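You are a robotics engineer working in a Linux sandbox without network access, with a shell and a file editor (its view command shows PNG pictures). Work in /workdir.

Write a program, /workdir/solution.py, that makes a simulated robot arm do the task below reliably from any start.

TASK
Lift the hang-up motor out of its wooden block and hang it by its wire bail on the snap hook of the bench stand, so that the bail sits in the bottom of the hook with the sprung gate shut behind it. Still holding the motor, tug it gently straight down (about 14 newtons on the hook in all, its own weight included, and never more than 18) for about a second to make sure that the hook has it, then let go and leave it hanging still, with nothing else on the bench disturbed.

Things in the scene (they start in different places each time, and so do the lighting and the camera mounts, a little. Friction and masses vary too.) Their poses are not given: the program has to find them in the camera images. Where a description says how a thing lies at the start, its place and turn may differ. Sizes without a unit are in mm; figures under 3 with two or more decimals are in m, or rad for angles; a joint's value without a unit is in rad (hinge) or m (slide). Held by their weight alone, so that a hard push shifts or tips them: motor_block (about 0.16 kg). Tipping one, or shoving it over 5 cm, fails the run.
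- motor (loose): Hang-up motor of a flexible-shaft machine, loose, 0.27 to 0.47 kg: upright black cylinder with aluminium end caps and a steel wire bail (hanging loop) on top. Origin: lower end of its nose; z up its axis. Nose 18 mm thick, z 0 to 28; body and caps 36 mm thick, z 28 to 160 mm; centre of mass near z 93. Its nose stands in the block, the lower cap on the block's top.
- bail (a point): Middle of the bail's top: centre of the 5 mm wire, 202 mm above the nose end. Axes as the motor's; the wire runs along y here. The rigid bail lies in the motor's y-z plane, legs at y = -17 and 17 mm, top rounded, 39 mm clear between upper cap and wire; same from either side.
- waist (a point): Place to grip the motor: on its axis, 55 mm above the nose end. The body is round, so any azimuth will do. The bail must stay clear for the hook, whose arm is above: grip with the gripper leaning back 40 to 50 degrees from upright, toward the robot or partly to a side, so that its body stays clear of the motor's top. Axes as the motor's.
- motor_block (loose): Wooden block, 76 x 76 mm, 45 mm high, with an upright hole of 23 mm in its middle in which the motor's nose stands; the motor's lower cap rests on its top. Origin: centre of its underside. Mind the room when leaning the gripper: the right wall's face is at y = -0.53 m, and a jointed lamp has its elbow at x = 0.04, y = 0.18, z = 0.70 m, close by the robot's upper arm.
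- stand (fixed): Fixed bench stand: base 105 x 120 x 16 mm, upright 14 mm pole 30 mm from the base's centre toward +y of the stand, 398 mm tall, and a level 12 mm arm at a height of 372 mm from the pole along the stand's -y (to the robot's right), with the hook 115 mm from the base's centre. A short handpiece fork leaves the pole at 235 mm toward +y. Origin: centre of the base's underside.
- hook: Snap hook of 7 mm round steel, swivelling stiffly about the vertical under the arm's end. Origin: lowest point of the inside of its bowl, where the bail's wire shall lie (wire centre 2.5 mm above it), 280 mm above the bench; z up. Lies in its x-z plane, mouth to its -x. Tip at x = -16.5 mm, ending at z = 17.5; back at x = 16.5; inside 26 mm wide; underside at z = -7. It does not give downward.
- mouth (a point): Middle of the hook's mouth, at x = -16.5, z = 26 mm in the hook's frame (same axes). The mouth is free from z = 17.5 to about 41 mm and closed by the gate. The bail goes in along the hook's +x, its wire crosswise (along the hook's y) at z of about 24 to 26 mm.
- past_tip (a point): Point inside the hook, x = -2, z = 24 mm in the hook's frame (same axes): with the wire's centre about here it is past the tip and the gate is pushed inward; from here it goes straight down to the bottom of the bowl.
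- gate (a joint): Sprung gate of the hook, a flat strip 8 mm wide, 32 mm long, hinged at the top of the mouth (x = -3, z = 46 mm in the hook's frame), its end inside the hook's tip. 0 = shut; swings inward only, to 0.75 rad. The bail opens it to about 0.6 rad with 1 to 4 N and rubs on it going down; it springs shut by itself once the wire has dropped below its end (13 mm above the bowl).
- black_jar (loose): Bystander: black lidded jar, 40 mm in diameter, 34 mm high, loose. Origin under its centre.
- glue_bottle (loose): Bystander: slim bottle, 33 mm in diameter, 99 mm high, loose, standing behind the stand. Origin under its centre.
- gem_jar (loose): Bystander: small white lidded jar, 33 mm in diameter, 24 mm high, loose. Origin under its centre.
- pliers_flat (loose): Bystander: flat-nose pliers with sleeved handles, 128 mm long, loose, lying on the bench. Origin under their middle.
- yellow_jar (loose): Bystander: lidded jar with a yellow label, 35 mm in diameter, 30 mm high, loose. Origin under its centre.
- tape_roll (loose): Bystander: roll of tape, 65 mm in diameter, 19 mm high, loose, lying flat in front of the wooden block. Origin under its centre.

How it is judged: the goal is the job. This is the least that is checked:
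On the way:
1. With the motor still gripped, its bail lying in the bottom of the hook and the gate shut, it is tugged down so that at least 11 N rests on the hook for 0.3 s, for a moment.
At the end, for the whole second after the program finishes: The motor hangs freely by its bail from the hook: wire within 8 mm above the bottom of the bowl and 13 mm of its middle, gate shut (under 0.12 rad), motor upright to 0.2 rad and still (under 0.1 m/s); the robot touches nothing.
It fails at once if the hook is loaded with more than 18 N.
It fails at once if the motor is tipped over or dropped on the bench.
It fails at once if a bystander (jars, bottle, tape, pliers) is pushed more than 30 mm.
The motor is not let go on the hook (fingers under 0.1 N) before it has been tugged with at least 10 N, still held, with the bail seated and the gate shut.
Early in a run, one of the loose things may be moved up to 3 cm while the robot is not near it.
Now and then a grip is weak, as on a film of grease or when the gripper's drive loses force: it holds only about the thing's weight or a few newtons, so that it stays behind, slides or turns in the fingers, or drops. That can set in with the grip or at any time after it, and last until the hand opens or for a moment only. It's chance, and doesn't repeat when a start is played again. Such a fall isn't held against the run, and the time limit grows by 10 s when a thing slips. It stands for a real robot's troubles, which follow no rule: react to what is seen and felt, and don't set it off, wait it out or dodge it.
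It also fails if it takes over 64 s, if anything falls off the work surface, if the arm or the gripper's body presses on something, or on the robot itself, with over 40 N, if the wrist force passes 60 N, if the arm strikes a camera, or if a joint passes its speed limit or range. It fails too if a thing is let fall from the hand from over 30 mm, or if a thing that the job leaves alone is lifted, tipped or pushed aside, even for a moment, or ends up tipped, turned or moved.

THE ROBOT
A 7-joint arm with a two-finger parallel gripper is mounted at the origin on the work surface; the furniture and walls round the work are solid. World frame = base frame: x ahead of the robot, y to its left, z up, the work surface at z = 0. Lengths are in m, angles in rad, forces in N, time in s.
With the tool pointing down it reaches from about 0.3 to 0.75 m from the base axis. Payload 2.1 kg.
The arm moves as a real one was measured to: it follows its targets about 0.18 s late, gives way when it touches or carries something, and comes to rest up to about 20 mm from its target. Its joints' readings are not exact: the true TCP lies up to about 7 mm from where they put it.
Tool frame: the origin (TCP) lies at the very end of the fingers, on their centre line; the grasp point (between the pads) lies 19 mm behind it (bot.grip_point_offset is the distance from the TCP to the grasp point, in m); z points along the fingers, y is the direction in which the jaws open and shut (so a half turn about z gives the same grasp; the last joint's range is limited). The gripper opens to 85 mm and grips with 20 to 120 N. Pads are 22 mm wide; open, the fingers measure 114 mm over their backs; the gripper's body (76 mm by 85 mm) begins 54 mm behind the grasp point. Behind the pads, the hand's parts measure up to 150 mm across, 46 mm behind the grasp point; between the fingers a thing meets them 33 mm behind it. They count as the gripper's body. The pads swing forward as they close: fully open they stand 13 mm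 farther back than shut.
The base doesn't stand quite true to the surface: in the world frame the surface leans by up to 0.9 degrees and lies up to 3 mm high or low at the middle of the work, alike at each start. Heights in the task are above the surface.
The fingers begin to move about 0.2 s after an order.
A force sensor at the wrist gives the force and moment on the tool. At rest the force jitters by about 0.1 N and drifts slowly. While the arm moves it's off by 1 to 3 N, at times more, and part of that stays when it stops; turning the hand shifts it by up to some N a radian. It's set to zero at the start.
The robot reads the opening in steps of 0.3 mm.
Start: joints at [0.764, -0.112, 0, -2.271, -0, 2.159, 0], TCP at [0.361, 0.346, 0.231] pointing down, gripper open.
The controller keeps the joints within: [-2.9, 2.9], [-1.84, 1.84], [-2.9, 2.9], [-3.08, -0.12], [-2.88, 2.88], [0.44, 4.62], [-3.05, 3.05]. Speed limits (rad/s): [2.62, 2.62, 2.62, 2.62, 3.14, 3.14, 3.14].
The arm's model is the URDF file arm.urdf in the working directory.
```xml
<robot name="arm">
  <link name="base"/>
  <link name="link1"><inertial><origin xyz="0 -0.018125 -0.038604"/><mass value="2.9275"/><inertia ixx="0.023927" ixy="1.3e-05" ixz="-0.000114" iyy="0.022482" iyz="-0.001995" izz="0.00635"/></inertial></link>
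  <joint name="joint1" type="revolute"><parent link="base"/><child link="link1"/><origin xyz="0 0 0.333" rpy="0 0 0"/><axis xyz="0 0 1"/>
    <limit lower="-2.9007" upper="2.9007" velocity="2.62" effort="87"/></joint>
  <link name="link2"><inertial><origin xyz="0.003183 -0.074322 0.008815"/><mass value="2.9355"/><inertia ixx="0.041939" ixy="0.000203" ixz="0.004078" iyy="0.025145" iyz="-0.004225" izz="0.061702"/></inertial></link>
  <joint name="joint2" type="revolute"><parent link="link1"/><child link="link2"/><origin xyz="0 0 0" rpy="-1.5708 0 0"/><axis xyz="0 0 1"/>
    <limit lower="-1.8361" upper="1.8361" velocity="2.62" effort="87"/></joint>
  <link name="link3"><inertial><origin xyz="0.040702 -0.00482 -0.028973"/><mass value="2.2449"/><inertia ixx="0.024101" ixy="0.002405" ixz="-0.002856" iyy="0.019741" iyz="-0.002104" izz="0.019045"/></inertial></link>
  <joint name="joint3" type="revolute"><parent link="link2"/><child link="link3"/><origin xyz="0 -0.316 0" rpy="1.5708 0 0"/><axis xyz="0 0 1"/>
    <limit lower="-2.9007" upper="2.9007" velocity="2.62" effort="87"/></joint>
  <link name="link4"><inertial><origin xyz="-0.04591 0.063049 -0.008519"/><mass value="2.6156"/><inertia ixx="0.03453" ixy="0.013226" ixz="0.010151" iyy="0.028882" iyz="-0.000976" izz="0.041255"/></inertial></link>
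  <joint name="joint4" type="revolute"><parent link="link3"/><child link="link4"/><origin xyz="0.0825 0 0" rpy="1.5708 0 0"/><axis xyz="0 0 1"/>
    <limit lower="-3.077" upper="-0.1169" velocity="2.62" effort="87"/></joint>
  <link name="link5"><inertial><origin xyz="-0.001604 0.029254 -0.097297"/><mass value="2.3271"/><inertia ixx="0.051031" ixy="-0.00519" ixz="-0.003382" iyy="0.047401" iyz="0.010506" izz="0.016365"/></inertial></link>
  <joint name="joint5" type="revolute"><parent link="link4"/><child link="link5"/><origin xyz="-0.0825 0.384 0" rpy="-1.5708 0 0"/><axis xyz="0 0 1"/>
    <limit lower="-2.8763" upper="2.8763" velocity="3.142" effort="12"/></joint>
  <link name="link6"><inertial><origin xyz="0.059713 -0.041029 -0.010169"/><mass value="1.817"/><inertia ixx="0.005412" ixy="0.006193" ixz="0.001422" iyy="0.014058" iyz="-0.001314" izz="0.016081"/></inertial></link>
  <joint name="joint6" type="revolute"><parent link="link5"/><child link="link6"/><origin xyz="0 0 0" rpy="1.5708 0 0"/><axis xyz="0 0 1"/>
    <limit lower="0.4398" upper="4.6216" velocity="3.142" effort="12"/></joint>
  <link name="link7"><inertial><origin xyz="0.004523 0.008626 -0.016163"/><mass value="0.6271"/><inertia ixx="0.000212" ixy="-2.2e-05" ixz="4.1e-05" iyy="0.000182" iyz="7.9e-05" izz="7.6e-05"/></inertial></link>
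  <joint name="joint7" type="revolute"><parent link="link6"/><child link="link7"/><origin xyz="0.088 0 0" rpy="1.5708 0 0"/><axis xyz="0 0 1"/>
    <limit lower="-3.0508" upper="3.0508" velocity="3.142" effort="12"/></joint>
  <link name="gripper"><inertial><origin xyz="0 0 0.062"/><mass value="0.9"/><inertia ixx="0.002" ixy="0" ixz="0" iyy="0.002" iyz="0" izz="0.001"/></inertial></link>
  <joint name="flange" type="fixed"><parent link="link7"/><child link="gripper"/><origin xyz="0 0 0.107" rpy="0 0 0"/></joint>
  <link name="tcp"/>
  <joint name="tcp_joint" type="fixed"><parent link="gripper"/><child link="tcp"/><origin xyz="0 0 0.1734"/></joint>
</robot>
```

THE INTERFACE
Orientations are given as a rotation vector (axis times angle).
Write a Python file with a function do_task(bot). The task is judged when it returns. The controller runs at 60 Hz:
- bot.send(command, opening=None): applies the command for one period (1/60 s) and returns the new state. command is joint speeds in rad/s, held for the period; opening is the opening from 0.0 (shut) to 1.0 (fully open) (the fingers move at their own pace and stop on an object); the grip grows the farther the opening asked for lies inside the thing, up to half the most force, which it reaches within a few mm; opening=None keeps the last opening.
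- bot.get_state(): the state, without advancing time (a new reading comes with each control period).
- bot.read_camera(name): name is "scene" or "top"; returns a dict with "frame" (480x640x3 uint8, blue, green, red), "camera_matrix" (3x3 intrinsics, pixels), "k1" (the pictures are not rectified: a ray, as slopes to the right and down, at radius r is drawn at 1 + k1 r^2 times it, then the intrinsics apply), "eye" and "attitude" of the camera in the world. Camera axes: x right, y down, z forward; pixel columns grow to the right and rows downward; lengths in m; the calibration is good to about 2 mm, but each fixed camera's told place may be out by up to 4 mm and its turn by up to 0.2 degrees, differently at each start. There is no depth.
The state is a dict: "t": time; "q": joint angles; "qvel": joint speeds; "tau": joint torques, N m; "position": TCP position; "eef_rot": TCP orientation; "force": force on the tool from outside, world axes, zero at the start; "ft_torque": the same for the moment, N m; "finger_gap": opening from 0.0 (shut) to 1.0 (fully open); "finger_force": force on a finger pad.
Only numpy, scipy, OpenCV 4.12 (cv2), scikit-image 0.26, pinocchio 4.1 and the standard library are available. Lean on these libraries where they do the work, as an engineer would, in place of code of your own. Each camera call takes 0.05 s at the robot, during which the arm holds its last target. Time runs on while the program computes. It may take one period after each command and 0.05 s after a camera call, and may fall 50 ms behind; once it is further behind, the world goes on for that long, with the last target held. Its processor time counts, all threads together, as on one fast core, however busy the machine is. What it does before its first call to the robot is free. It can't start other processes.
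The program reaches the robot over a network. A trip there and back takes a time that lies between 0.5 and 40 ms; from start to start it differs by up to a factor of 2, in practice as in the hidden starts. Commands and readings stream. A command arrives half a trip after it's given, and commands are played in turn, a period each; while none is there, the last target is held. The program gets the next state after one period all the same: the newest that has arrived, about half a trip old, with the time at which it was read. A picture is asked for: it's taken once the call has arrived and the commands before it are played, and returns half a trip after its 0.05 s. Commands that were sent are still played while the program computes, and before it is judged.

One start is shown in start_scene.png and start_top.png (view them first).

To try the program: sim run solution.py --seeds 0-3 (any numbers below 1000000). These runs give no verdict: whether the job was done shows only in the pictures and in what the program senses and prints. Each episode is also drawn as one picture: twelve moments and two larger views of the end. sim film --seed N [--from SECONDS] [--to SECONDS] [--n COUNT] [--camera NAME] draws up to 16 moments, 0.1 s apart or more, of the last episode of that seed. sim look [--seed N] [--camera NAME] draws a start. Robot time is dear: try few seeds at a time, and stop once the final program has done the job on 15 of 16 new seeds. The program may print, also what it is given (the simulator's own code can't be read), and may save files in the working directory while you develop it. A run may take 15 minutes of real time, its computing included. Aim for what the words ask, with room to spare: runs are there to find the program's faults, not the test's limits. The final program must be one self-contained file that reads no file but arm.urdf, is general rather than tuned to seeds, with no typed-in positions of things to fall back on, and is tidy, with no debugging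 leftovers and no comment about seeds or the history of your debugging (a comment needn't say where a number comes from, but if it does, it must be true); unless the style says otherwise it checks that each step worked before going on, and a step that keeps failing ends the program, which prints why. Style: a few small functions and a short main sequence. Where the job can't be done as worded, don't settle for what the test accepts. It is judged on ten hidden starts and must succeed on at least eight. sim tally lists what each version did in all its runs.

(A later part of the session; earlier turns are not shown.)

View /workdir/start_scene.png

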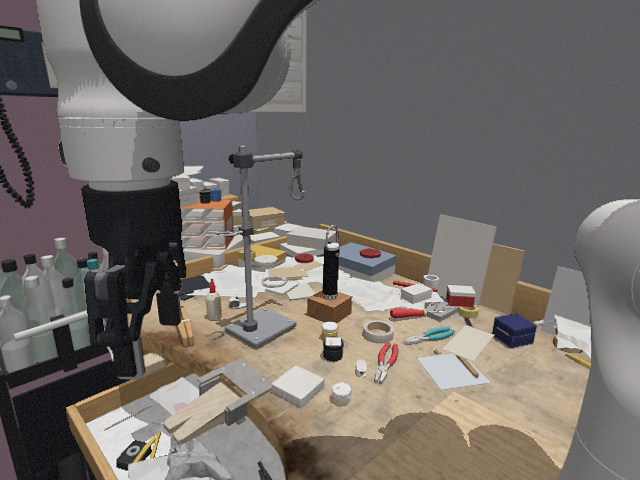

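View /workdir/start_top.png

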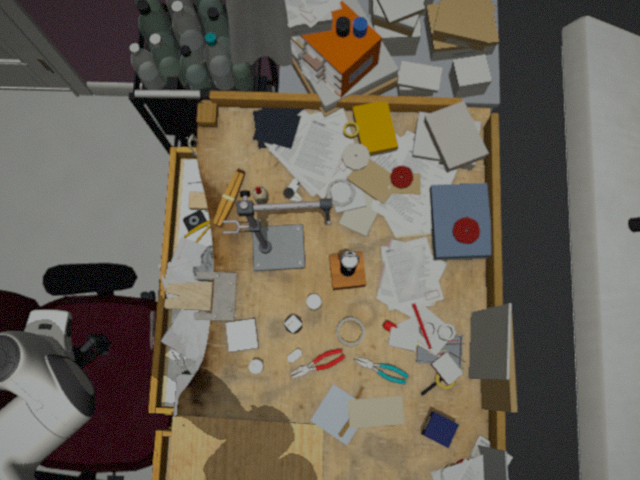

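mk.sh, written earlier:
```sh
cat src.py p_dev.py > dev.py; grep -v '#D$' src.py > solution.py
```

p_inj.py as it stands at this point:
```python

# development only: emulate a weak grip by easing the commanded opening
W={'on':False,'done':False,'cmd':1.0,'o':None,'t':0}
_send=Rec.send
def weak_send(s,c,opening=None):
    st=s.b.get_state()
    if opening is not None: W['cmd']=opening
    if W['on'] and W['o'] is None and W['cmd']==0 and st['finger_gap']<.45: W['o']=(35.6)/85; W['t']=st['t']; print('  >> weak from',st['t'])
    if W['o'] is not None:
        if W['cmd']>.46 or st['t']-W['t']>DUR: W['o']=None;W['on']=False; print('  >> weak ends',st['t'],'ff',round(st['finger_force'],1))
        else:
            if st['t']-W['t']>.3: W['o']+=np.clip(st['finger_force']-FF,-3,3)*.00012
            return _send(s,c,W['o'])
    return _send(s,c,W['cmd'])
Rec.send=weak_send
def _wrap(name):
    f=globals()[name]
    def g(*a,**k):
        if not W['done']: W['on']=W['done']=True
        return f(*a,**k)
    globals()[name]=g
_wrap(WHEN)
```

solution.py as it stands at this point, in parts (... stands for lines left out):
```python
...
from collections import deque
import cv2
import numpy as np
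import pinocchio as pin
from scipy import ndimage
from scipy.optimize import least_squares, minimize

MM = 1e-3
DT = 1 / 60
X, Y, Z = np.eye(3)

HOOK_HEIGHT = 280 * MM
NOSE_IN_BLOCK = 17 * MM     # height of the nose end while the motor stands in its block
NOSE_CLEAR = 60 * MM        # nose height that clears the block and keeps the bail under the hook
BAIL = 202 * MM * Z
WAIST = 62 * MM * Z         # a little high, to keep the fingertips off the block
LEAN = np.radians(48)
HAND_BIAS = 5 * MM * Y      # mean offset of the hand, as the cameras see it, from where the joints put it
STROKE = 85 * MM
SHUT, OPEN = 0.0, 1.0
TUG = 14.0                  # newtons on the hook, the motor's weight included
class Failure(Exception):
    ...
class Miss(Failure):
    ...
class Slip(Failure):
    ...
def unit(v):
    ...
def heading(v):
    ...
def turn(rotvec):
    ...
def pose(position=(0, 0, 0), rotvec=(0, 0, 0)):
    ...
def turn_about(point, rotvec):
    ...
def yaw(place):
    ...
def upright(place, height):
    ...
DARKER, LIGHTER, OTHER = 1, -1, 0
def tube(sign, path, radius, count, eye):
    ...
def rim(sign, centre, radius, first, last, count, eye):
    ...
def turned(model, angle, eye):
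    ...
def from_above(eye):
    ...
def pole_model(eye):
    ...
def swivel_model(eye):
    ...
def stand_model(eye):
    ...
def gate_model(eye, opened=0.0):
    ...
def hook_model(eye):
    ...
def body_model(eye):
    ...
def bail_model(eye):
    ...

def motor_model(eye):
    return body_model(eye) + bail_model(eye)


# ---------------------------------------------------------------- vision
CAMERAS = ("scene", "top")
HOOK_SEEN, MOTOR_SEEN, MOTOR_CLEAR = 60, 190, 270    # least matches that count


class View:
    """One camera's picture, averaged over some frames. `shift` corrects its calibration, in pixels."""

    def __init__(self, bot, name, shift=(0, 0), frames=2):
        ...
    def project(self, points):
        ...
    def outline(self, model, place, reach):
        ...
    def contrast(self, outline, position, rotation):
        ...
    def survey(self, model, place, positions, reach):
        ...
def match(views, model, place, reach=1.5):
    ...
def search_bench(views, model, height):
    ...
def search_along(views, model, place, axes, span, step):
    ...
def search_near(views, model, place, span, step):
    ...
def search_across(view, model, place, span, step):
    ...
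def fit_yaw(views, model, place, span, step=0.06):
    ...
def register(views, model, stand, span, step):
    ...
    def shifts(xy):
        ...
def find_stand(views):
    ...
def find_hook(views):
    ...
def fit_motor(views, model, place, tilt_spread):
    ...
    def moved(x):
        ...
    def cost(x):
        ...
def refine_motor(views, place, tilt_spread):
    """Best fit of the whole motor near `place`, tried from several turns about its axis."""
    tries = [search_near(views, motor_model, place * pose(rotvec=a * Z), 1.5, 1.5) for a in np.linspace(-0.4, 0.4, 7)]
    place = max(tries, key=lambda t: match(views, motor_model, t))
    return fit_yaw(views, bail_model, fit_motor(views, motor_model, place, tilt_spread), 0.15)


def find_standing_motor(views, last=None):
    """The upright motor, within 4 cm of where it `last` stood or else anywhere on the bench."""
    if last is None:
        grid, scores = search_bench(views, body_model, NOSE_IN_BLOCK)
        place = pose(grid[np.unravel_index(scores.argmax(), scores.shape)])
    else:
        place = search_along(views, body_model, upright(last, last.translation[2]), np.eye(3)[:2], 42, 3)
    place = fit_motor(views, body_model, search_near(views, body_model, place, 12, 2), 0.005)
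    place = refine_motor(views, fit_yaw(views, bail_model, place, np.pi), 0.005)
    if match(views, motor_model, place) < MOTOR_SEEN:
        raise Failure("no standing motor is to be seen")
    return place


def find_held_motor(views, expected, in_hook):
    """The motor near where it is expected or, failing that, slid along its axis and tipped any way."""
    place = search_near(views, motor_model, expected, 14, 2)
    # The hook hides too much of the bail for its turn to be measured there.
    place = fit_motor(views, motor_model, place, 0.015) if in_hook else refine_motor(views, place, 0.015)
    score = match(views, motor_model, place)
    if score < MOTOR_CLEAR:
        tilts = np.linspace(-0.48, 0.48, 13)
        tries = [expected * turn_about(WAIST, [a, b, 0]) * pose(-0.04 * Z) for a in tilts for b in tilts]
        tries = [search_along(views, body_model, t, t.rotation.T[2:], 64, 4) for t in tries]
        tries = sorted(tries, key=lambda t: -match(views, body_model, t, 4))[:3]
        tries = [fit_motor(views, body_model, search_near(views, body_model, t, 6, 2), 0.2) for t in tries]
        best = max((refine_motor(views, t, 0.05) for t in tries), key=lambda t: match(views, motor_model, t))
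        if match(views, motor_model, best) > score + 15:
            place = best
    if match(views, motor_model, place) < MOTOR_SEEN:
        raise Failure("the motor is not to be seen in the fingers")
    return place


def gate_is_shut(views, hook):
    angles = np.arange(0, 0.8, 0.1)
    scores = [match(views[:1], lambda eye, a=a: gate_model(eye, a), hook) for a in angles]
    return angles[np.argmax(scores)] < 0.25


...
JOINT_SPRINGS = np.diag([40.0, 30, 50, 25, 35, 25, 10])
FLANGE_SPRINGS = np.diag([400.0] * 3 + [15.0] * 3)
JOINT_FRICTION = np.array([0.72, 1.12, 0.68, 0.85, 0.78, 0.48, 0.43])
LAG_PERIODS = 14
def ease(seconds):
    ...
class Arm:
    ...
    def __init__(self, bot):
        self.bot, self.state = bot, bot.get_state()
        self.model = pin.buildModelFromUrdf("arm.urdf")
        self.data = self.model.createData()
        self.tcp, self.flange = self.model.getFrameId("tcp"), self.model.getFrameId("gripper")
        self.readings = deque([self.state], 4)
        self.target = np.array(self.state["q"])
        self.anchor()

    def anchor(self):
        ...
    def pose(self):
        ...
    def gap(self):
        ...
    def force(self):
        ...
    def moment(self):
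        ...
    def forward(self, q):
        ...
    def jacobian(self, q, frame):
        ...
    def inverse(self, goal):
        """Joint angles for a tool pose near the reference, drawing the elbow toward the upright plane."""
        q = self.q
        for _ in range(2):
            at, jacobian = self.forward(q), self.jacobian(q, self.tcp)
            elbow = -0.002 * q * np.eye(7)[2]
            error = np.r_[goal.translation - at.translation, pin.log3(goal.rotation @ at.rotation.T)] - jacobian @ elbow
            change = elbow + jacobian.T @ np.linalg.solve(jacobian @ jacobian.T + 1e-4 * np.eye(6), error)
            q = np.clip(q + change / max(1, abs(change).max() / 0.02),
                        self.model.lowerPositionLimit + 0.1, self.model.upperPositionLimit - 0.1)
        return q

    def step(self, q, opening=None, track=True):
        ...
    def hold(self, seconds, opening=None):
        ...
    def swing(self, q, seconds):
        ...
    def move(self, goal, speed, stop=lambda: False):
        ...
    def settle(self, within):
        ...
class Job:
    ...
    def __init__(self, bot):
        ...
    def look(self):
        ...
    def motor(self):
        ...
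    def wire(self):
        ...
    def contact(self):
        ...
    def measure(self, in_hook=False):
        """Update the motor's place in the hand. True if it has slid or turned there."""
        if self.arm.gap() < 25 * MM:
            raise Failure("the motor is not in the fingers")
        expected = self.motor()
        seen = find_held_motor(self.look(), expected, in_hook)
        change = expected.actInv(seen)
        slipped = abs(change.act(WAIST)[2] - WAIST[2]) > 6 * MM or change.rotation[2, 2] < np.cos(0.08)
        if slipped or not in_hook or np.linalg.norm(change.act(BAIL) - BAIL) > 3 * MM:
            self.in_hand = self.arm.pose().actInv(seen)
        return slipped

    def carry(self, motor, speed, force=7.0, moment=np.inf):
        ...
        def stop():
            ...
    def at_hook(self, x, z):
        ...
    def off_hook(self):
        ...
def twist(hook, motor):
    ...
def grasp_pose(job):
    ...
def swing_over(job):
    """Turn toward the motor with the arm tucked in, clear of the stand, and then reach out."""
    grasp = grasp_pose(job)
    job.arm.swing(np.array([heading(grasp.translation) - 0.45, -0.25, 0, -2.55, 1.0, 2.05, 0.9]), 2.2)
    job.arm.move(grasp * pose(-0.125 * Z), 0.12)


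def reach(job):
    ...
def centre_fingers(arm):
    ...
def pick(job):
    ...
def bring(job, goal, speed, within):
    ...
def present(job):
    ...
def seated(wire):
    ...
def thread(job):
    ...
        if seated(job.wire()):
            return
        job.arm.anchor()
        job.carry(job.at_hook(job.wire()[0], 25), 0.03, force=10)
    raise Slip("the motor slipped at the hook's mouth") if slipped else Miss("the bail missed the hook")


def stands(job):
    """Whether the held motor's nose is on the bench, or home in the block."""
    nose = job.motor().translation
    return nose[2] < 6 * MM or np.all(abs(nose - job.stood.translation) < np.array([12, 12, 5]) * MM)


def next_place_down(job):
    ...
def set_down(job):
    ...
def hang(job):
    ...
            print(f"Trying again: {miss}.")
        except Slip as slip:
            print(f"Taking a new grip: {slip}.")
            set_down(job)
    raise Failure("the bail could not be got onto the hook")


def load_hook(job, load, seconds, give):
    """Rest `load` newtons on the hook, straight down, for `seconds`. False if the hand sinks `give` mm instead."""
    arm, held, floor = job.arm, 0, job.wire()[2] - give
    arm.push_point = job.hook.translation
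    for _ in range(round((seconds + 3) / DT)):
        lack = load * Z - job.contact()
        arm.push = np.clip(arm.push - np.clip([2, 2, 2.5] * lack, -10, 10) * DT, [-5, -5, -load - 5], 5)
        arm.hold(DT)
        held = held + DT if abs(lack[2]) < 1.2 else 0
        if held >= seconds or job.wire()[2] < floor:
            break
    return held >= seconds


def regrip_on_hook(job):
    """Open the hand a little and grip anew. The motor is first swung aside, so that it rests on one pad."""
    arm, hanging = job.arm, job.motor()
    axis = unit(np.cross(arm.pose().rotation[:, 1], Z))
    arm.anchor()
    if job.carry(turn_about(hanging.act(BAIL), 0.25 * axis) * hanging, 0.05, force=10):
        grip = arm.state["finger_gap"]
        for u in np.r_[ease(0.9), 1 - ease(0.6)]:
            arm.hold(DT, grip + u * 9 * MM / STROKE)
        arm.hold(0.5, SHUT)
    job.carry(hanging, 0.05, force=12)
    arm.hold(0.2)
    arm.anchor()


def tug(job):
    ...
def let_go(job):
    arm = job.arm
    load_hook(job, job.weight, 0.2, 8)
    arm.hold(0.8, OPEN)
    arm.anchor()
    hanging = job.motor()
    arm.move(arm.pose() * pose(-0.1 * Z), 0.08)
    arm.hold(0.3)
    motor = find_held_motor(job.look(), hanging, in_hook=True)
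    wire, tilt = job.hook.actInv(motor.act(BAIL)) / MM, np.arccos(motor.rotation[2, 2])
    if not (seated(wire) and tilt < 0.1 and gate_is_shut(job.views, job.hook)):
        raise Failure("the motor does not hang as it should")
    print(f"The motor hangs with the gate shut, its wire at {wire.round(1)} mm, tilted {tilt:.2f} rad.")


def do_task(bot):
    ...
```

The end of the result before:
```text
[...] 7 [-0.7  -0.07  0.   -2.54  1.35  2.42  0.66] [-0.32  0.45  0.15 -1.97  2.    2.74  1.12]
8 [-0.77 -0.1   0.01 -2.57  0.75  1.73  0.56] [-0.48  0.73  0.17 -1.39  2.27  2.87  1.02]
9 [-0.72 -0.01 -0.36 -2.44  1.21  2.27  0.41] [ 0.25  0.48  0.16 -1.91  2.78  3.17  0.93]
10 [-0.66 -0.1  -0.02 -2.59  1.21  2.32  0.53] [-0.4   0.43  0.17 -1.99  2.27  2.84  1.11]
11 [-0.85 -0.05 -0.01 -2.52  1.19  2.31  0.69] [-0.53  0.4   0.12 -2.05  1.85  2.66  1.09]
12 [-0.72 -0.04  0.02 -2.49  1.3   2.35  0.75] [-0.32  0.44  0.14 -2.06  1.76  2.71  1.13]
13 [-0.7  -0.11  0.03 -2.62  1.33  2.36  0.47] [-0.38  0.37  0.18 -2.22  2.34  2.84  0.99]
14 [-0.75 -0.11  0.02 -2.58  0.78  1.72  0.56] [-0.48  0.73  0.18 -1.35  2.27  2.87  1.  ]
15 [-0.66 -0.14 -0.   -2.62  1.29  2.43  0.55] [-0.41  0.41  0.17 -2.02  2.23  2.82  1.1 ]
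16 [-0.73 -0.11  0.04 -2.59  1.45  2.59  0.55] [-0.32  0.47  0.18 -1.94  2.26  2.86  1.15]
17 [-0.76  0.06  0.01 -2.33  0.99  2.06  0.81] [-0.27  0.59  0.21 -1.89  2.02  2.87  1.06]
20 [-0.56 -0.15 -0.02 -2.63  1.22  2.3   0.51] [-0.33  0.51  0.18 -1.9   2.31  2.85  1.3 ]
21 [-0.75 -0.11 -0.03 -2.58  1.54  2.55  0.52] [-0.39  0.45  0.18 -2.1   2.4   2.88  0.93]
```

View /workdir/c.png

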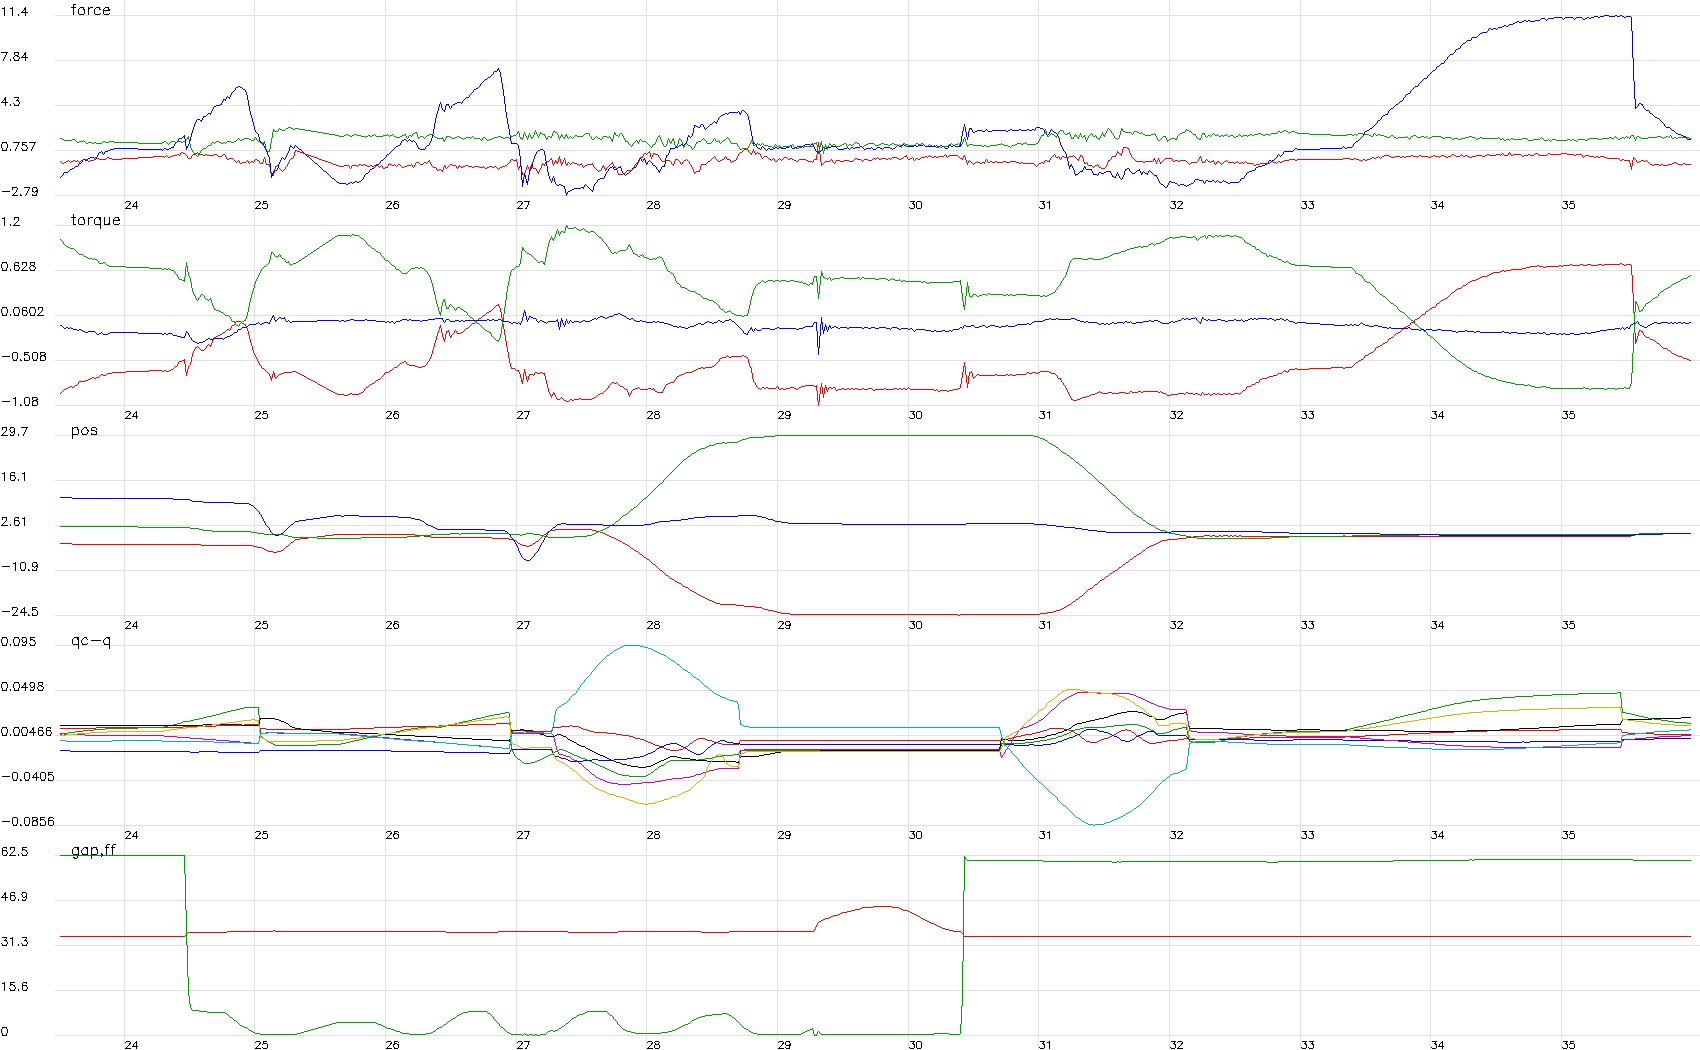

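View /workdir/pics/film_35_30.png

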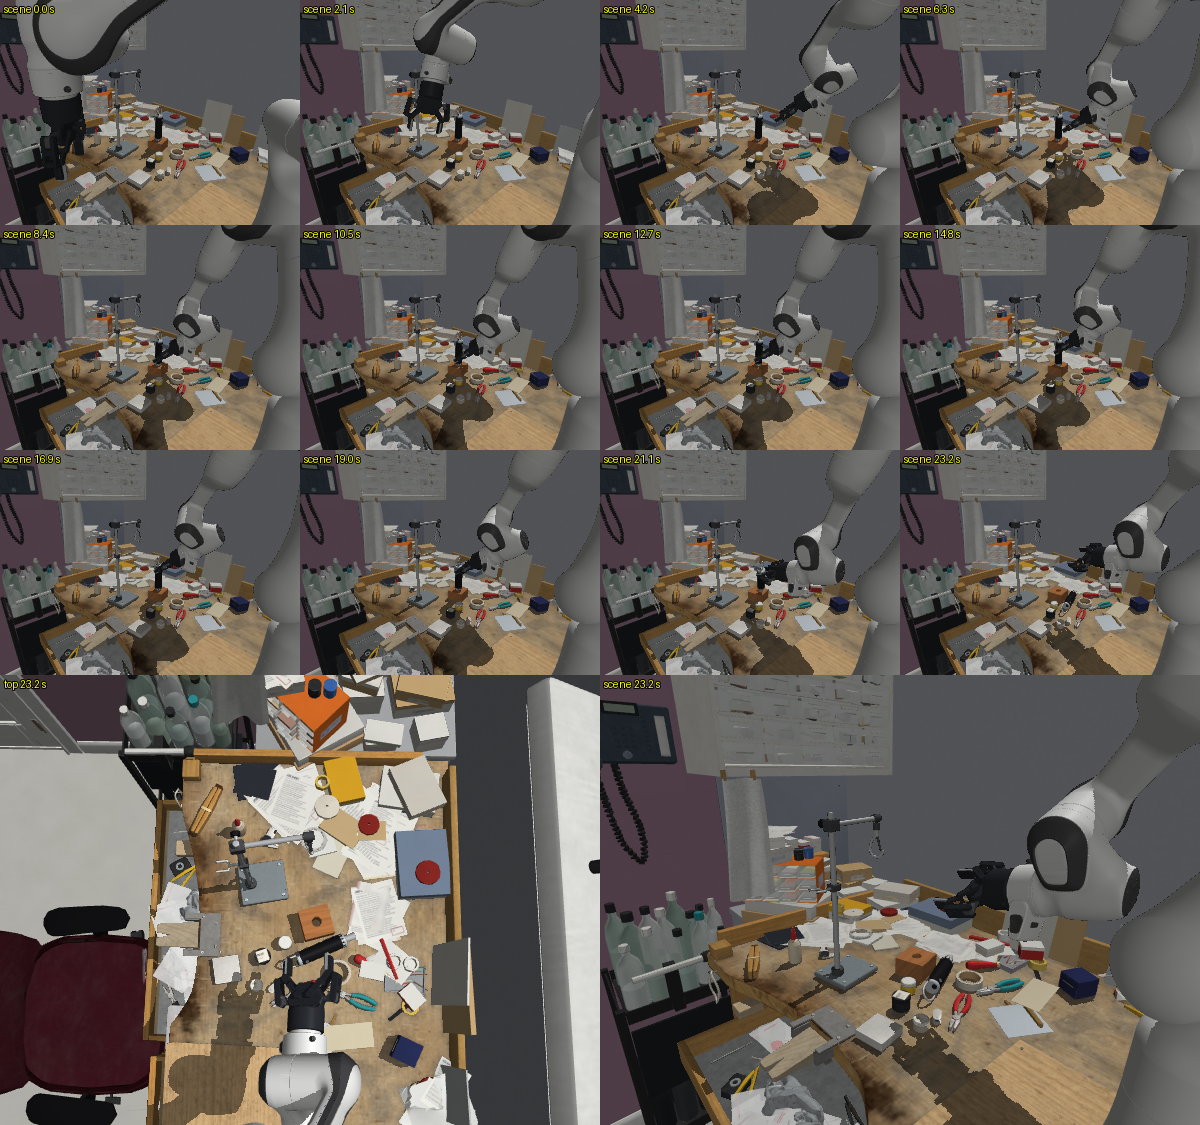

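```bash
cd /workdir; python - <<'E'
s=open('src.py').read()
def between(a,b,new):
    global s
    i=s.index(a);j=s.index(b,i);s=s[:i]+new+s[j:]
def rep(a,b):
    global s
    assert s.count(a)==1,a
    s=s.replace(a,b)
rep("HOOK_SEEN, MOTOR_SEEN, MOTOR_CLEAR = 60, 190, 270 ","HOOK_SEEN, MOTOR_SEEN, MOTOR_CLEAR = 60, 190, 260 ")
rep('''    if match(views, motor_model, place) < MOTOR_SEEN:
        raise Failure("no standing motor is to be seen")
    return place
''','''    if match(views, motor_model, place) < MOTOR_CLEAR:
        raise Failure("no standing motor is to be seen")
    return with_axis(place, Z)
''')
rep('''def find_standing_motor''','''def with_axis(motor, axis):
    """The motor tilted to a known axis, about its cap, which is the part that is seen best."""
    return motor * turn_about(0.16 * Z, np.cross(Z, axis @ motor.rotation))


def find_standing_motor''')
between("def find_held_motor","def gate_is_shut",'''def find_slipped_motor(views, expected, jaw_axis):
    """The motor, slid along its axis and pivoted between the pads."""
    tries = [turn_about(expected.act(WAIST), a * jaw_axis) * expected * pose(-0.04 * Z) for a in np.arange(-1, 1, 0.04)]
    tries = [search_along(views, motor_model, t, t.rotation.T[2:], 66, 3) for t in tries]
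    tries = sorted(tries, key=lambda t: -match(views, motor_model, t, 3))[:4]
    tries = [refine_motor(views, search_near(views, motor_model, t, 8, 2), 0.01) for t in tries]
    return max(tries, key=lambda t: match(views, motor_model, t))


def find_held_motor(views, expected, jaw_axis, in_hook):
    """The motor near where it is expected or, failing that, wherever it may have slipped to."""
    place = search_near(views, motor_model, expected, 14, 2)
    # The hook hides too much of the bail for its turn to be measured there.
    place = fit_motor(views, motor_model, place, 0.015) if in_hook else refine_motor(views, place, 0.015)
    score = match(views, motor_model, place)
    if score < MOTOR_CLEAR:
        slipped = find_slipped_motor(views, expected, jaw_axis)
        place = slipped if match(views, motor_model, slipped) > score + 15 else place
    if match(views, motor_model, place) < MOTOR_SEEN:
        raise Failure("the motor is not to be seen where it should be")
    axis = expected.rotation[:, 2]
    return with_axis(place, axis) if axis @ place.rotation[:, 2] > np.cos(0.03) else place


''')
rep("find_held_motor(self.look(), expected, in_hook)","find_held_motor(self.look(), expected, self.arm.pose().rotation[:, 1], in_hook)")
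rep("find_held_motor(job.look(), hanging, in_hook=True)","find_held_motor(job.look(), hanging, arm.pose().rotation[:, 1], in_hook=True)")
rep('''            q = np.clip(q + change / max(1, abs(change).max() / 0.02),
                        self.model.lowerPositionLimit + 0.1, self.model.upperPositionLimit - 0.1)
''','''            q = np.clip(q + change / max(1, abs(change).max() / 0.02), self.lowest, self.highest)
''')
rep('''        self.readings = deque''','''        self.lowest, self.highest = self.model.lowerPositionLimit + 0.1, self.model.upperPositionLimit - 0.1
        self.lowest[1] = -0.25      # the lamp is behind the upper arm
        self.readings = deque''')
rep("-0.25, 0, -2.55, 1.0, 2.05, 0.9","-0.18, 0, -2.52, 1.0, 2.0, 0.9")
between("def stands(job)","def load_hook",'''def rests(job):
    """Whether the held motor's nose is on the bench, in the block's hole or on the block's top."""
    nose, aside = job.motor().translation, np.linalg.norm((job.motor().translation - job.stood.translation)[:2])
    if aside < 12 * MM:
        return nose[2] < job.stood.translation[2] + 6 * MM
    return nose[2] < 6 * MM or (aside < 45 * MM and abs(nose[2] - BLOCK_TOP) < 4 * MM)


def way_back(job):
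    """Goals that take the motor back to where it stood, trying a little to the side after a miss."""
    if job.wire()[2] > -15:
        yield job.off_hook()
    elif np.linalg.norm((job.motor().translation - job.stood.translation)[:2]) < 5 * MM:
        yield job.stood
    for aside in (0 * X, 2.5 * MM * X, -2.5 * MM * X):
        aim = pose(aside) * job.stood
        if job.motor().translation[2] < BLOCK_TOP + 5 * MM:
            yield upright(job.motor(), BLOCK_TOP + 10 * MM)
        yield upright(aim, BLOCK_TOP + 10 * MM)
        yield upright(aim, BLOCK_TOP + 4 * MM)
        yield aim
    raise Failure("the motor could not be stood down for a new grip")


def set_down(job):
    """Stand the motor in its block, or on whatever it has slid down to, and draw the open hand back."""
    arm, goals = job.arm, way_back(job)
    if job.motor().rotation[2, 2] < np.cos(0.5):
        raise Failure("the motor has turned too far in the fingers to be stood up")
    while not rests(job):
        if job.carry(next(goals), 0.08, force=job.weight + 2):
            arm.settle(1 * MM)
        job.measure()
    job.stood = upright(job.motor(), job.motor().translation[2])
    job.carry(pose(-2 * MM * Z) * job.stood, 0.04, force=job.weight + 4)
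    arm.hold(0.6, OPEN)
    job.in_hand = None
    arm.anchor()
    arm.move(arm.pose() * pose(-0.1 * Z), 0.1)


def hang(job):
    """Get the bail into the bowl. After a slip the grip gets one more chance if the motor is still well up."""
    slips = 0
    for _ in range(5):
        try:
            if job.in_hand is None:
                pick(job)
            present(job)
            thread(job)
            return
        except Miss as miss:
            print(f"Trying again: {miss}.")
        except Slip as slip:
            slips += 1
            print(f"Slip {slips}: {slip}.")
            if slips > 1 or job.motor().translation[2] < BLOCK_TOP + 5 * MM:
                set_down(job)
    raise Failure("the bail could not be got onto the hook")


''')
rep("NOSE_IN_BLOCK = 17","BLOCK_TOP = 45 * MM\nNOSE_IN_BLOCK = 17")
rep("0.25 * axis","-0.3 * axis")
open('src.py','w').write(s)
s=open('p_inj.py').read().replace("(35.6)/85","O0/85").replace("*.00012","*.00002").replace("W['cmd']>.46","W['cmd']>.428")
s=s.replace("if W['cmd']>.428 or st['t']-W['t']>DUR: W['o']=None;","if W['cmd']>.428 or st['t']-W['t']>DUR: W['o']=None;")
open('p_inj.py','w').write(s)
E
sh mk.sh
python - <<'E'
from solution import *
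class B:
    def get_state(s): return {'q':np.array([0.764, -0.112, 0, -2.271, -0, 2.159, 0])}
a=Arm(B())
for q1 in(-.62,-.95):
    P=np.array([a.forward(x).act(np.array([0,s*.057,0])) for x in np.linspace(a.q,[q1,-0.18, 0, -2.52, 1.0, 2.0, 0.9],40) for s in(-1,0,1)]);print(P.max(0),P.min(0),P[-2])
E
cat > inj.sh <<'E'
mkinj(){ (cat dev.py; echo "WHEN,FF,DUR,O0='$2',$3,$4,$5"; cat p_inj.py) > inj_$1.py; }
mkinj a pick 1.0 99 35.92; mkinj c tug 3.0 99 35.85; mkinj b present 1.3 99 35.9; mkinj e thread 2.5 99 35.85
(cat dev.py; cat <<'F'
_p=thread;_n=[0]
def thread(job):
    _n[0]+=1
    if _n[0]==1: set_down(job); raise Miss('forced put-back')
    _p(job)
F
) > inj_d.py
E
sh inj.sh; sim run inj_a.py --seeds 30; sim run inj_b.py --seeds 31;  sim run inj_d.py --seeds 33,34; sim run inj_e.py --seeds 35
```

```text
[0.50520947 0.38700387 0.23140706] [ 0.3215331  -0.12303177  0.19500663] [ 0.44625526 -0.09283202  0.22926221]
[0.50129697 0.38700387 0.23140706] [ 0.3215331  -0.27666362  0.19500663] [ 0.3920948  -0.23242892  0.22926221]
seed 30: ran (44.69 s, 2.46 s of it while the program computed)
  peaks (forces smoothed over 0.04 s; joint_speed as a share of its limit): {'wrist_N': 9.42, 'joint_speed': 0.4}
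  printed:
    motor [ 0.5603 -0.15    0.0178] 9.0 az 11.0 hook [ 0.6779 -0.1175  0.28  ] 24.0 347 121
      touch 41.9 0.092 0.4
      >> weak from 11.6667
      pick t 12.0 dcap [ 0.3  0.4 -0.1] drot [ 0.   0.  -0.5] [199, 135] F [ 0.  -0.3 -1.6] 3 wire [-120.4   18.6  -60. ] nose [ 0.1 -0.   0.1] 
      pick t 14.0 dcap [ -1.4   1.3 -42.4] drot [ 0.6  2.  -1.6] [173, 130] F [0. 0. 0.] 1 wire [-119.4   19.8  -60.9] nose [-7.   2.5 -0.6] SLIP
    Slip 1: the motor slipped while it was lifted.
      >> weak ends 15.3333 ff 0.6
    motor [ 0.558  -0.1506  0.0165] 2.0 az 5.0 hook [ 0.6779 -0.1175  0.28  ] 24.0 349 122
      touch 43.4 0.06 0.4
      pick t 25.0 dcap [ 0.9  0.  -0.4] drot [ 0.   0.  -1.1] [211, 121] F [ 0.3 -0.3 -0.3] 60 wire [-122.3   18.3  -61.5] nose [ 0.9 -0.5 -0. ] 
      pick t 27.1 dcap [-0.3  1.1 -0.5] drot [0.  0.  3.4] [190, 132] F [0. 0. 0.] 60 wire [-122.6   19.6  -18.5] nose [-0.1  0.4 43. ] 
      bring t 29.0 dcap [ 0.3  2.2 -0.3] drot [ 0.  -0.   1.3] [205, 151] F [ 0.7 -0.2 -0.3] 60 wire [-54.7   2.2  23.9] nose [68.4 12.1 85.4] 
      bring t 31.0 dcap [-0.6  0.6 -0.4] drot [-0.   0.  -0.4] [212, 142] F [ 0.7 -0.2 -0.3] 60 wire [-34.4   1.5  24.9] nose [88.1 20.3 86.3] 
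      thread t 34.0 dcap [-1.7 -0.6  0.4] drot [ 0. -0. -0.] [187, 112] F [-2.  -0.4 -0.1] 60 wire [-3.2 -0.1 24.8] nose [115.4  30.9  86.6] 
      load 5.0 0.12 t 36.9 [-0.6  0.6  2.8] [0.4 0.  4.1] [ 0.4 -0.  -5.5]
      thread t 36.9 dcap [0.1 0.2 0.4] drot [-0.  0. -0.] [199, 121] F [0.4 0.  4.1] 60 wire [-0.6  0.6  2.8] nose [118.9  33.8  64.6] 
      load 14.0 1.0 t 39.3 [-0.6  0.6  2.1] [ 0.6  0.  13.9] [  2.6  -0.7 -15.4]
    Tugged with 13.9 N on the hook.
      load 4.0 0.22 t 40.0 [-0.2  0.4  2.7] [-0.1  0.1  4.5] [ 2.7 -0.4 -5.2]
    The motor hangs with the gate shut, its wire at [ 0.6 -0.3  2.8] mm, tilted 0.00 rad.
    log 22
seed 30 drawn, picture: /workdir/pics/film_39_30.png
1 run
seed 31: ran (22.13 s, 2.27 s of it while the program computed)
  peaks (forces smoothed over 0.04 s; joint_speed as a share of its limit): {'wrist_N': 3.84, 'joint_speed': 0.44}
  printed:
    motor [ 0.619  -0.2481  0.0156] -29.0 az -2.0 hook [ 0.7178 -0.1106  0.28  ] 17.0 315 126
      touch 37.6 0.058 0.4
      pick t 11.4 dcap [-2.3  1.6  1.6] drot [0.  0.  2.5] [175, 142] F [-0.7  0.2  1.8] 60 wire [-136.1 -100.3  -60.7] nose [-2.   1.8  1.7] 
      pick t 13.6 dcap [-0.1  1.1 -0.3] drot [-0.   0.  -9.5] [172, 149] F [0. 0. 0.] 60 wire [-136.4  -98.9  -18.9] nose [-2.8  3.  43.5] 
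      >> weak from 13.975
      bring t 14.7 dcap [  4.2  -4.9 -86.8] drot [-2.4  3.7 -2.6] [122, 134] F [-0.1 -0.1  3.2] 0 wire [-126.9 -105.   -97.7] nose [ -6.    0.2 -34.8] SLIP
    Slip 1: the motor slipped on the way to the hook.
      >> weak ends 16.3167 ff 0.2
    Stopped: no standing motor is to be seen.
    log 23
seed 31 drawn, picture: /workdir/pics/film_40_31.png
1 run
seed 33: stopped at 61.78 s: the program stopped with an error, or used up its computing time (61.78 s, 2.47 s of it while the program computed)
  peaks (forces smoothed over 0.04 s; joint_speed as a share of its limit): {'wrist_N': 11.15, 'joint_speed': 0.45}
  printed:
    Traceback (most recent call last):
      File "/workdir/inj_d.py", line 804, in do_task
        pickle.dump(LOG,f); f.close(); print('log',i)
        ~~~~~~~~~~~^^^^^^^
    OSError: [Errno 27] File too large
    motor [ 0.5876 -0.2642  0.0166] -47.0 az -4.0 hook [ 0.6216 -0.1261  0.28  ] -11.0 314 116
      touch 42.6 0.069 0.4
      pick t 12.5 dcap [ 1.2  0.6 -0.6] drot [-0.   0.   2.1] [178, 152] F [-0.2  0.   0.4] 61 wire [  -7.  -141.3  -61.7] nose [ 1.2  0.4 -0.3] 
      pick t 14.6 dcap [ 0.4  0.3 -1.2] drot [-0.  0.  1.] [165, 158] F [0. 0. 0.] 61 wire [  -6.5 -140.9  -18.5] nose [ 2.1  0.6 42.9] 
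      bring t 18.9 dcap [-0.3  1.4  0.9] drot [ 0.   0.  -1.8] [197, 147] F [ 0.6 -0.8 -0.1] 61 wire [-56.2   1.4  25.1] nose [-21.1 149.5  86.5] 
      bring t 21.5 dcap [-0.1 -0.5  0.3] drot [ 0.   0.  -2.1] [190, 150] F [ 0.5 -1.1  0. ] 61 wire [-34.   -0.8  24.9] nose [  0.2 143.5  86.2] 
      set_down t 23.4 dcap [-0.2  0.1 -0.6] drot [ 0.   0.  -3.8] [197, 141] F [ 0.5 -1.1 -0.1] 61 wire [-55.9  -0.6  24.8] nose [-21.2 148.   86.2] 
      set_down t 26.6 dcap [-0.1 -0.9 -0.2] drot [-0.   0.   6.3] [164, 158] F [-0.3 -0.1  0.1] 61 wire [  -8.1 -143.1  -22.4] nose [-0.1 -1.  39. ] 
      set_down t 28.7 dcap [-0.3 -0.4  0.7] drot [-0.   0.   1.5] [170, 155] F [-0.3 -0.  -0.1] 61 wire [  -8.1 -142.8  -28.1] nose [-0.1 -1.3 33.3] 
      set_down t 30.2 dcap [-0.8 -0.4 -0.2] drot [ 0.   0.  -0.4] [151, 149] F [-0.2 -0.1 -0.1] 61 wire [  -8.5 -142.1  -61.2] nose [-0.5  0.1  0.2] 
    Trying again: forced put-back.
    motor [ 0.587  -0.2643  0.0165] -49.0 az -4.0 hook [ 0.6216 -0.1261  0.28  ] -11.0 316 117
      touch 42.6 0.097 0.4
      pick t 39.9 dcap [ 0.4  0.3 -0.3] drot [ 0.   0.  -0.5] [165, 153] F [0.3 0.5 0.1] 61 wire [  -8.3 -142.1  -61.5] nose [ 0.4 -0.1 -0. ] 
      pick t 42.0 dcap [-0.1  0.8 -0.3] drot [0.  0.  0.5] [159, 157] F [0. 0. 0.] 61 wire [  -8.4 -141.2  -17.7] nose [ 0.3  0.4 43.8] 
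      bring t 46.2 dcap [-0.   1.9  0. ] drot [ 0.   0.  -5.5] [179, 139] F [ 1.1 -0.9 -0.1] 61 wire [-55.9   2.2  24.2] nose [-20.  150.4  85.6] 
      bring t 48.5 dcap [1.3 1.1 0.5] drot [0.  0.  9.4] [179, 140] F [ 1.  -1.1 -0.2] 61 wire [-32.9   1.3  24.7] nose [  2.2 145.4  86.2] 
      thread t 52.5 dcap [-1.8 -1.5 -1.5] drot [ 0. -0. -0.] [184, 134] F [-2.3  0.9  0. ] 61 wire [-2.9  0.3 25.1] nose [ 30.2 137.5  85.1] 
      load 3.7 0.12 t 55.4 [-0.7  0.   4.2] [ 0.4 -0.1  3. ] [ 0.5 -0.1 -4. ]
      thread t 55.4 dcap [-0.7 -0.5 -0.3] drot [-0.  0. -0.] [188, 136] F [ 0.4 -0.1  3. ] 61 wire [-0.7  0.   4.2] nose [ 33.3 138.2  65.3] 
      load 14.0 1.0 t 57.9 [-0.4  0.2  3.3] [ 0.1  0.1 14. ] [  3.3  -0.4 -15.3]
    Tugged with 14.0 N on the hook.
      load 2.7 0.22 t 58.6 [0.1 0.3 4. ] [-0.1  0.1  3.3] [ 3.3 -0.2 -3.9]
    The motor hangs with the gate shut, its wire at [-0.5  0.4  3.6] mm, tilted 0.00 rad.
seed 34: stopped at 58.61 s: the program stopped with an error, or used up its computing time (58.61 s, 2.62 s of it while the program computed)
  peaks (forces smoothed over 0.04 s; joint_speed as a share of its limit): {'wrist_N': 11.19, 'joint_speed': 0.45}
  printed:
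    Traceback (most recent call last):
      File "/workdir/inj_d.py", line 804, in do_task
        pickle.dump(LOG,f); f.close(); print('log',i)
        ~~~~~~~~~~~^^^^^^^
    OSError: [Errno 27] File too large
    motor [ 0.574  -0.2589  0.0166] 6.0 az 12.0 hook [ 0.644  -0.1197  0.28  ] 20.0 322 110
      touch 40.9 0.063 0.4
      pick t 12.4 dcap [ 0.9 -0.2 -0.3] drot [-0.   0.  -1.6] [170, 141] F [-0.1 -0.4 -0.1] 60 wire [-112.1 -108.   -61.5] nose [ 1.  -0.4 -0.1] 
      pick t 14.5 dcap [-0.4  0.4 -0.6] drot [ 0.   0.  -1.4] [162, 145] F [0. 0. 0.] 60 wire [-112.4 -107.8  -17.9] nose [ 0.7 -0.6 43.6] 
      bring t 17.1 dcap [0.5 0.1 0.1] drot [-0.   0.   3.8] [192, 134] F [-0.   0.7 -0. ] 60 wire [-54.6   0.3  25. ] nose [ 18.5 120.9  86.4] 
      bring t 19.6 dcap [-0.3 -0.1 -0.1] drot [-0.   0.  -1.6] [177, 141] F [-0.4  0.6 -0.2] 60 wire [-34.5  -0.2  24.5] nose [ 37.5 127.4  86. ] 
      set_down t 21.6 dcap [-0.1 -0.4  0.1] drot [ 0.  -0.   0.9] [183, 139] F [-0.1  0.4 -0.1] 60 wire [-55.6  -0.2  25. ] nose [ 17.5 120.3  86.5] 
      set_down t 24.7 dcap [-0.6  0.1 -1. ] drot [ 0.   0.  -6.1] [168, 139] F [-0.1  0.2 -0.1] 60 wire [-113.1 -106.5  -23.5] nose [-0.4  0.9 37.9] 
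      set_down t 27.1 dcap [1.6 0.2 0.9] drot [0.  0.  5.4] [176, 135] F [-0.   0.4 -0.1] 60 wire [-110.8 -108.1  -28.7] nose [ 2.1 -0.4 32.8] 
      set_down t 29.5 dcap [-1.6  0.1  1.2] drot [-0.   0.  -5.9] [184, 143] F [-0.1  0.2  0.1] 60 wire [-114.6 -107.   -59.6] nose [-1.4 -0.1  1.8] 
    Trying again: forced put-back.
    motor [ 0.5721 -0.2588  0.0164] 1.0 az 7.0 hook [ 0.644  -0.1197  0.28  ] 20.0 340 111
      touch 40.4 0.06 0.5
      pick t 39.2 dcap [ 1.3  0.1 -1. ] drot [0. 0. 1.] [168, 140] F [-0.3  0.3  0.1] 61 wire [-113.4 -107.3  -62.3] nose [ 1.4 -0.2 -0.7] 
      pick t 41.3 dcap [-0.4  1.5  0.4] drot [-0.   0.  -0.6] [174, 142] F [0. 0. 0.] 61 wire [-113.1 -105.8  -16.8] nose [ 1.5  1.2 44.8] 
      bring t 43.9 dcap [ 0.4  0.2 -0.5] drot [-0.   0.   5.2] [186, 139] F [-0.2  1.1 -0.3] 61 wire [-54.8  -0.   24.5] nose [ 20.3 120.4  86. ] 
      bring t 46.3 dcap [-0.3 -0.3  0.3] drot [ 0.   0.  -1.3] [176, 136] F [-0.1  0.5 -0.1] 61 wire [-34.4   0.2  24.9] nose [ 39.5 127.9  86.4] 
      thread t 49.4 dcap [-1.2 -0.4 -0.9] drot [-0.  0. -0.] [172, 133] F [-2.  -0.3 -0.4] 61 wire [-3.3 -0.1 24.7] nose [ 67.6 137.5  85.3] 
      load 3.9 0.12 t 52.2 [-0.3 -0.3  3.8] [0.3 0.  3.1] [ 0.4  0.1 -4.5]
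      thread t 52.2 dcap [ 0.8  0.1 -1.7] drot [-0. -0. -0.] [172, 109] F [0.3 0.  3.1] 61 wire [-0.3 -0.3  3.8] nose [ 72.4 138.7  63.6] 
      load 14.0 1.0 t 54.7 [-0.3 -0.2  3.1] [ 0.3 -0.1 13.9] [  1.9  -0.2 -15.6]
    Tugged with 13.9 N on the hook.
      load 2.9 0.22 t 55.5 [ 0.1 -0.3  3.8] [-0.2  0.   3.5] [ 1.8 -0.1 -3.2]
    The motor hangs with the gate shut, its wire at [0.2 0.1 2.4] mm, tilted 0.00 rad.
seed 33 drawn, picture: /workdir/pics/film_42_33.png
seed 34 drawn, picture: /workdir/pics/film_42_34.png
2 run
seed 35: ran (41.93 s, 2.99 s of it while the program computed)
  peaks (forces smoothed over 0.04 s; joint_speed as a share of its limit): {'wrist_N': 6.7, 'joint_speed': 0.4}
  printed:
    motor [ 0.6029 -0.1631  0.0178] 22.0 az 30.0 hook [ 0.6701 -0.1193  0.28  ] 18.0 359 148
      touch 36.5 -0.055 0.5
      pick t 11.4 dcap [-0.1  1.1 -0.7] drot [ 0.  -0.  -3.3] [228, 117] F [-1.4 -0.1  3.2] 59 wire [-76.9 -20.5 -60.6] nose [ 0.2  1.  -0.5] 
      pick t 13.6 dcap [ 0.3 -0.2 -0.7] drot [ 0.  -0.   0.3] [207, 120] F [0. 0. 0.] 60 wire [-77.  -20.6 -19. ] nose [-0.1  0.5 41.2] 
      bring t 15.9 dcap [ 0.  -0.4 -0.8] drot [0.  0.  0.7] [205, 126] F [0.1 0.  0.5] 60 wire [-55.3  -0.1  23.5] nose [14.1 27.2 83.7] 
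      bring t 17.8 dcap [ 0.3 -0.5  0.2] drot [0.  0.  0.5] [210, 121] F [ 0.3 -0.2  0.2] 60 wire [-34.   -0.3  24.6] nose [34.7 33.1 84.8] 
      >> weak from 18.075
      thread t 20.7 dcap [  5.3   3.9 -61.2] drot [-2.1 13.3 -2.6] [185, 127] F [0.  0.9 4.1] 4 wire [ 12.4   3.6 -38.5] nose [35.  30.9 27.3] SLIP
    Slip 1: the motor slipped at the hook's mouth.
      set_down t 23.8 dcap [ -0.6  -1.3 -12.3] drot [ 0.  -0.  -6.9] [171, 114] F [-0.8 -0.2  4.2] 2 wire [-35.4  -3.3 -33.9] nose [35.  29.5 26.3] SLIP
      set_down t 26.5 dcap [1.2 2.2 0.9] drot [ 0. -0. -6.] [174, 105] F [-0.9 -0.8 -0.6] 3 wire [-75.5 -19.5 -22.9] nose [ 0.5  2.2 37.3] 
      set_down t 28.4 dcap [-0.  -1.5 -0.1] drot [ 0.  -0.   8.4] [172, 110] F [-0.7 -1.4 -0.6] 2 wire [-77.4 -22.9 -29.1] nose [ 0.5 -1.3 31.1] 
      set_down t 29.7 dcap [0.8 1.3 2.1] drot [-0.   0.   0.5] [184, 108] F [-0.8 -0.8  0.8] 2 wire [-72.3 -23.  -33. ] nose [10.4  1.6 27.3] 
      set_down t 31.2 dcap [-0.7 -1.8 -3.4] drot [ 0.  -0.   6.8] [170, 126] F [-0.5 -1.  -0.6] 2 wire [-68.4 -24.9 -25.7] nose [ 9.4 -0.4 34.5] 
      set_down t 33.5 dcap [-1.   0.9  0.4] drot [-0.  -0.  -9.6] [165, 133] F [-1.1 -0.3 -0.6] 2 wire [-76.  -21.  -22.7] nose [ 1.   0.8 37.5] 
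      set_down t 35.2 dcap [ 0.3  0.4 -0.2] drot [-0.  -0.   2.6] [188, 126] F [-0.8 -0.7 -0.7] 3 wire [-74.3 -21.9 -29.1] nose [ 3.1  0.2 31.1] 
      set_down t 36.6 dcap [ 2.6 -0.6  5.2] drot [-0.   0.  11.9] [158, 115] F [-1.  -0.5  0.2] 2 wire [-69.5 -23.7 -33. ] nose [11.7  2.6 27.2] 
      >> weak ends 37.5833 ff 2.5
    Stopped: no standing motor is to be seen.
    log 26
seed 35 drawn, picture: /workdir/pics/film_43_35.png
1 run
```

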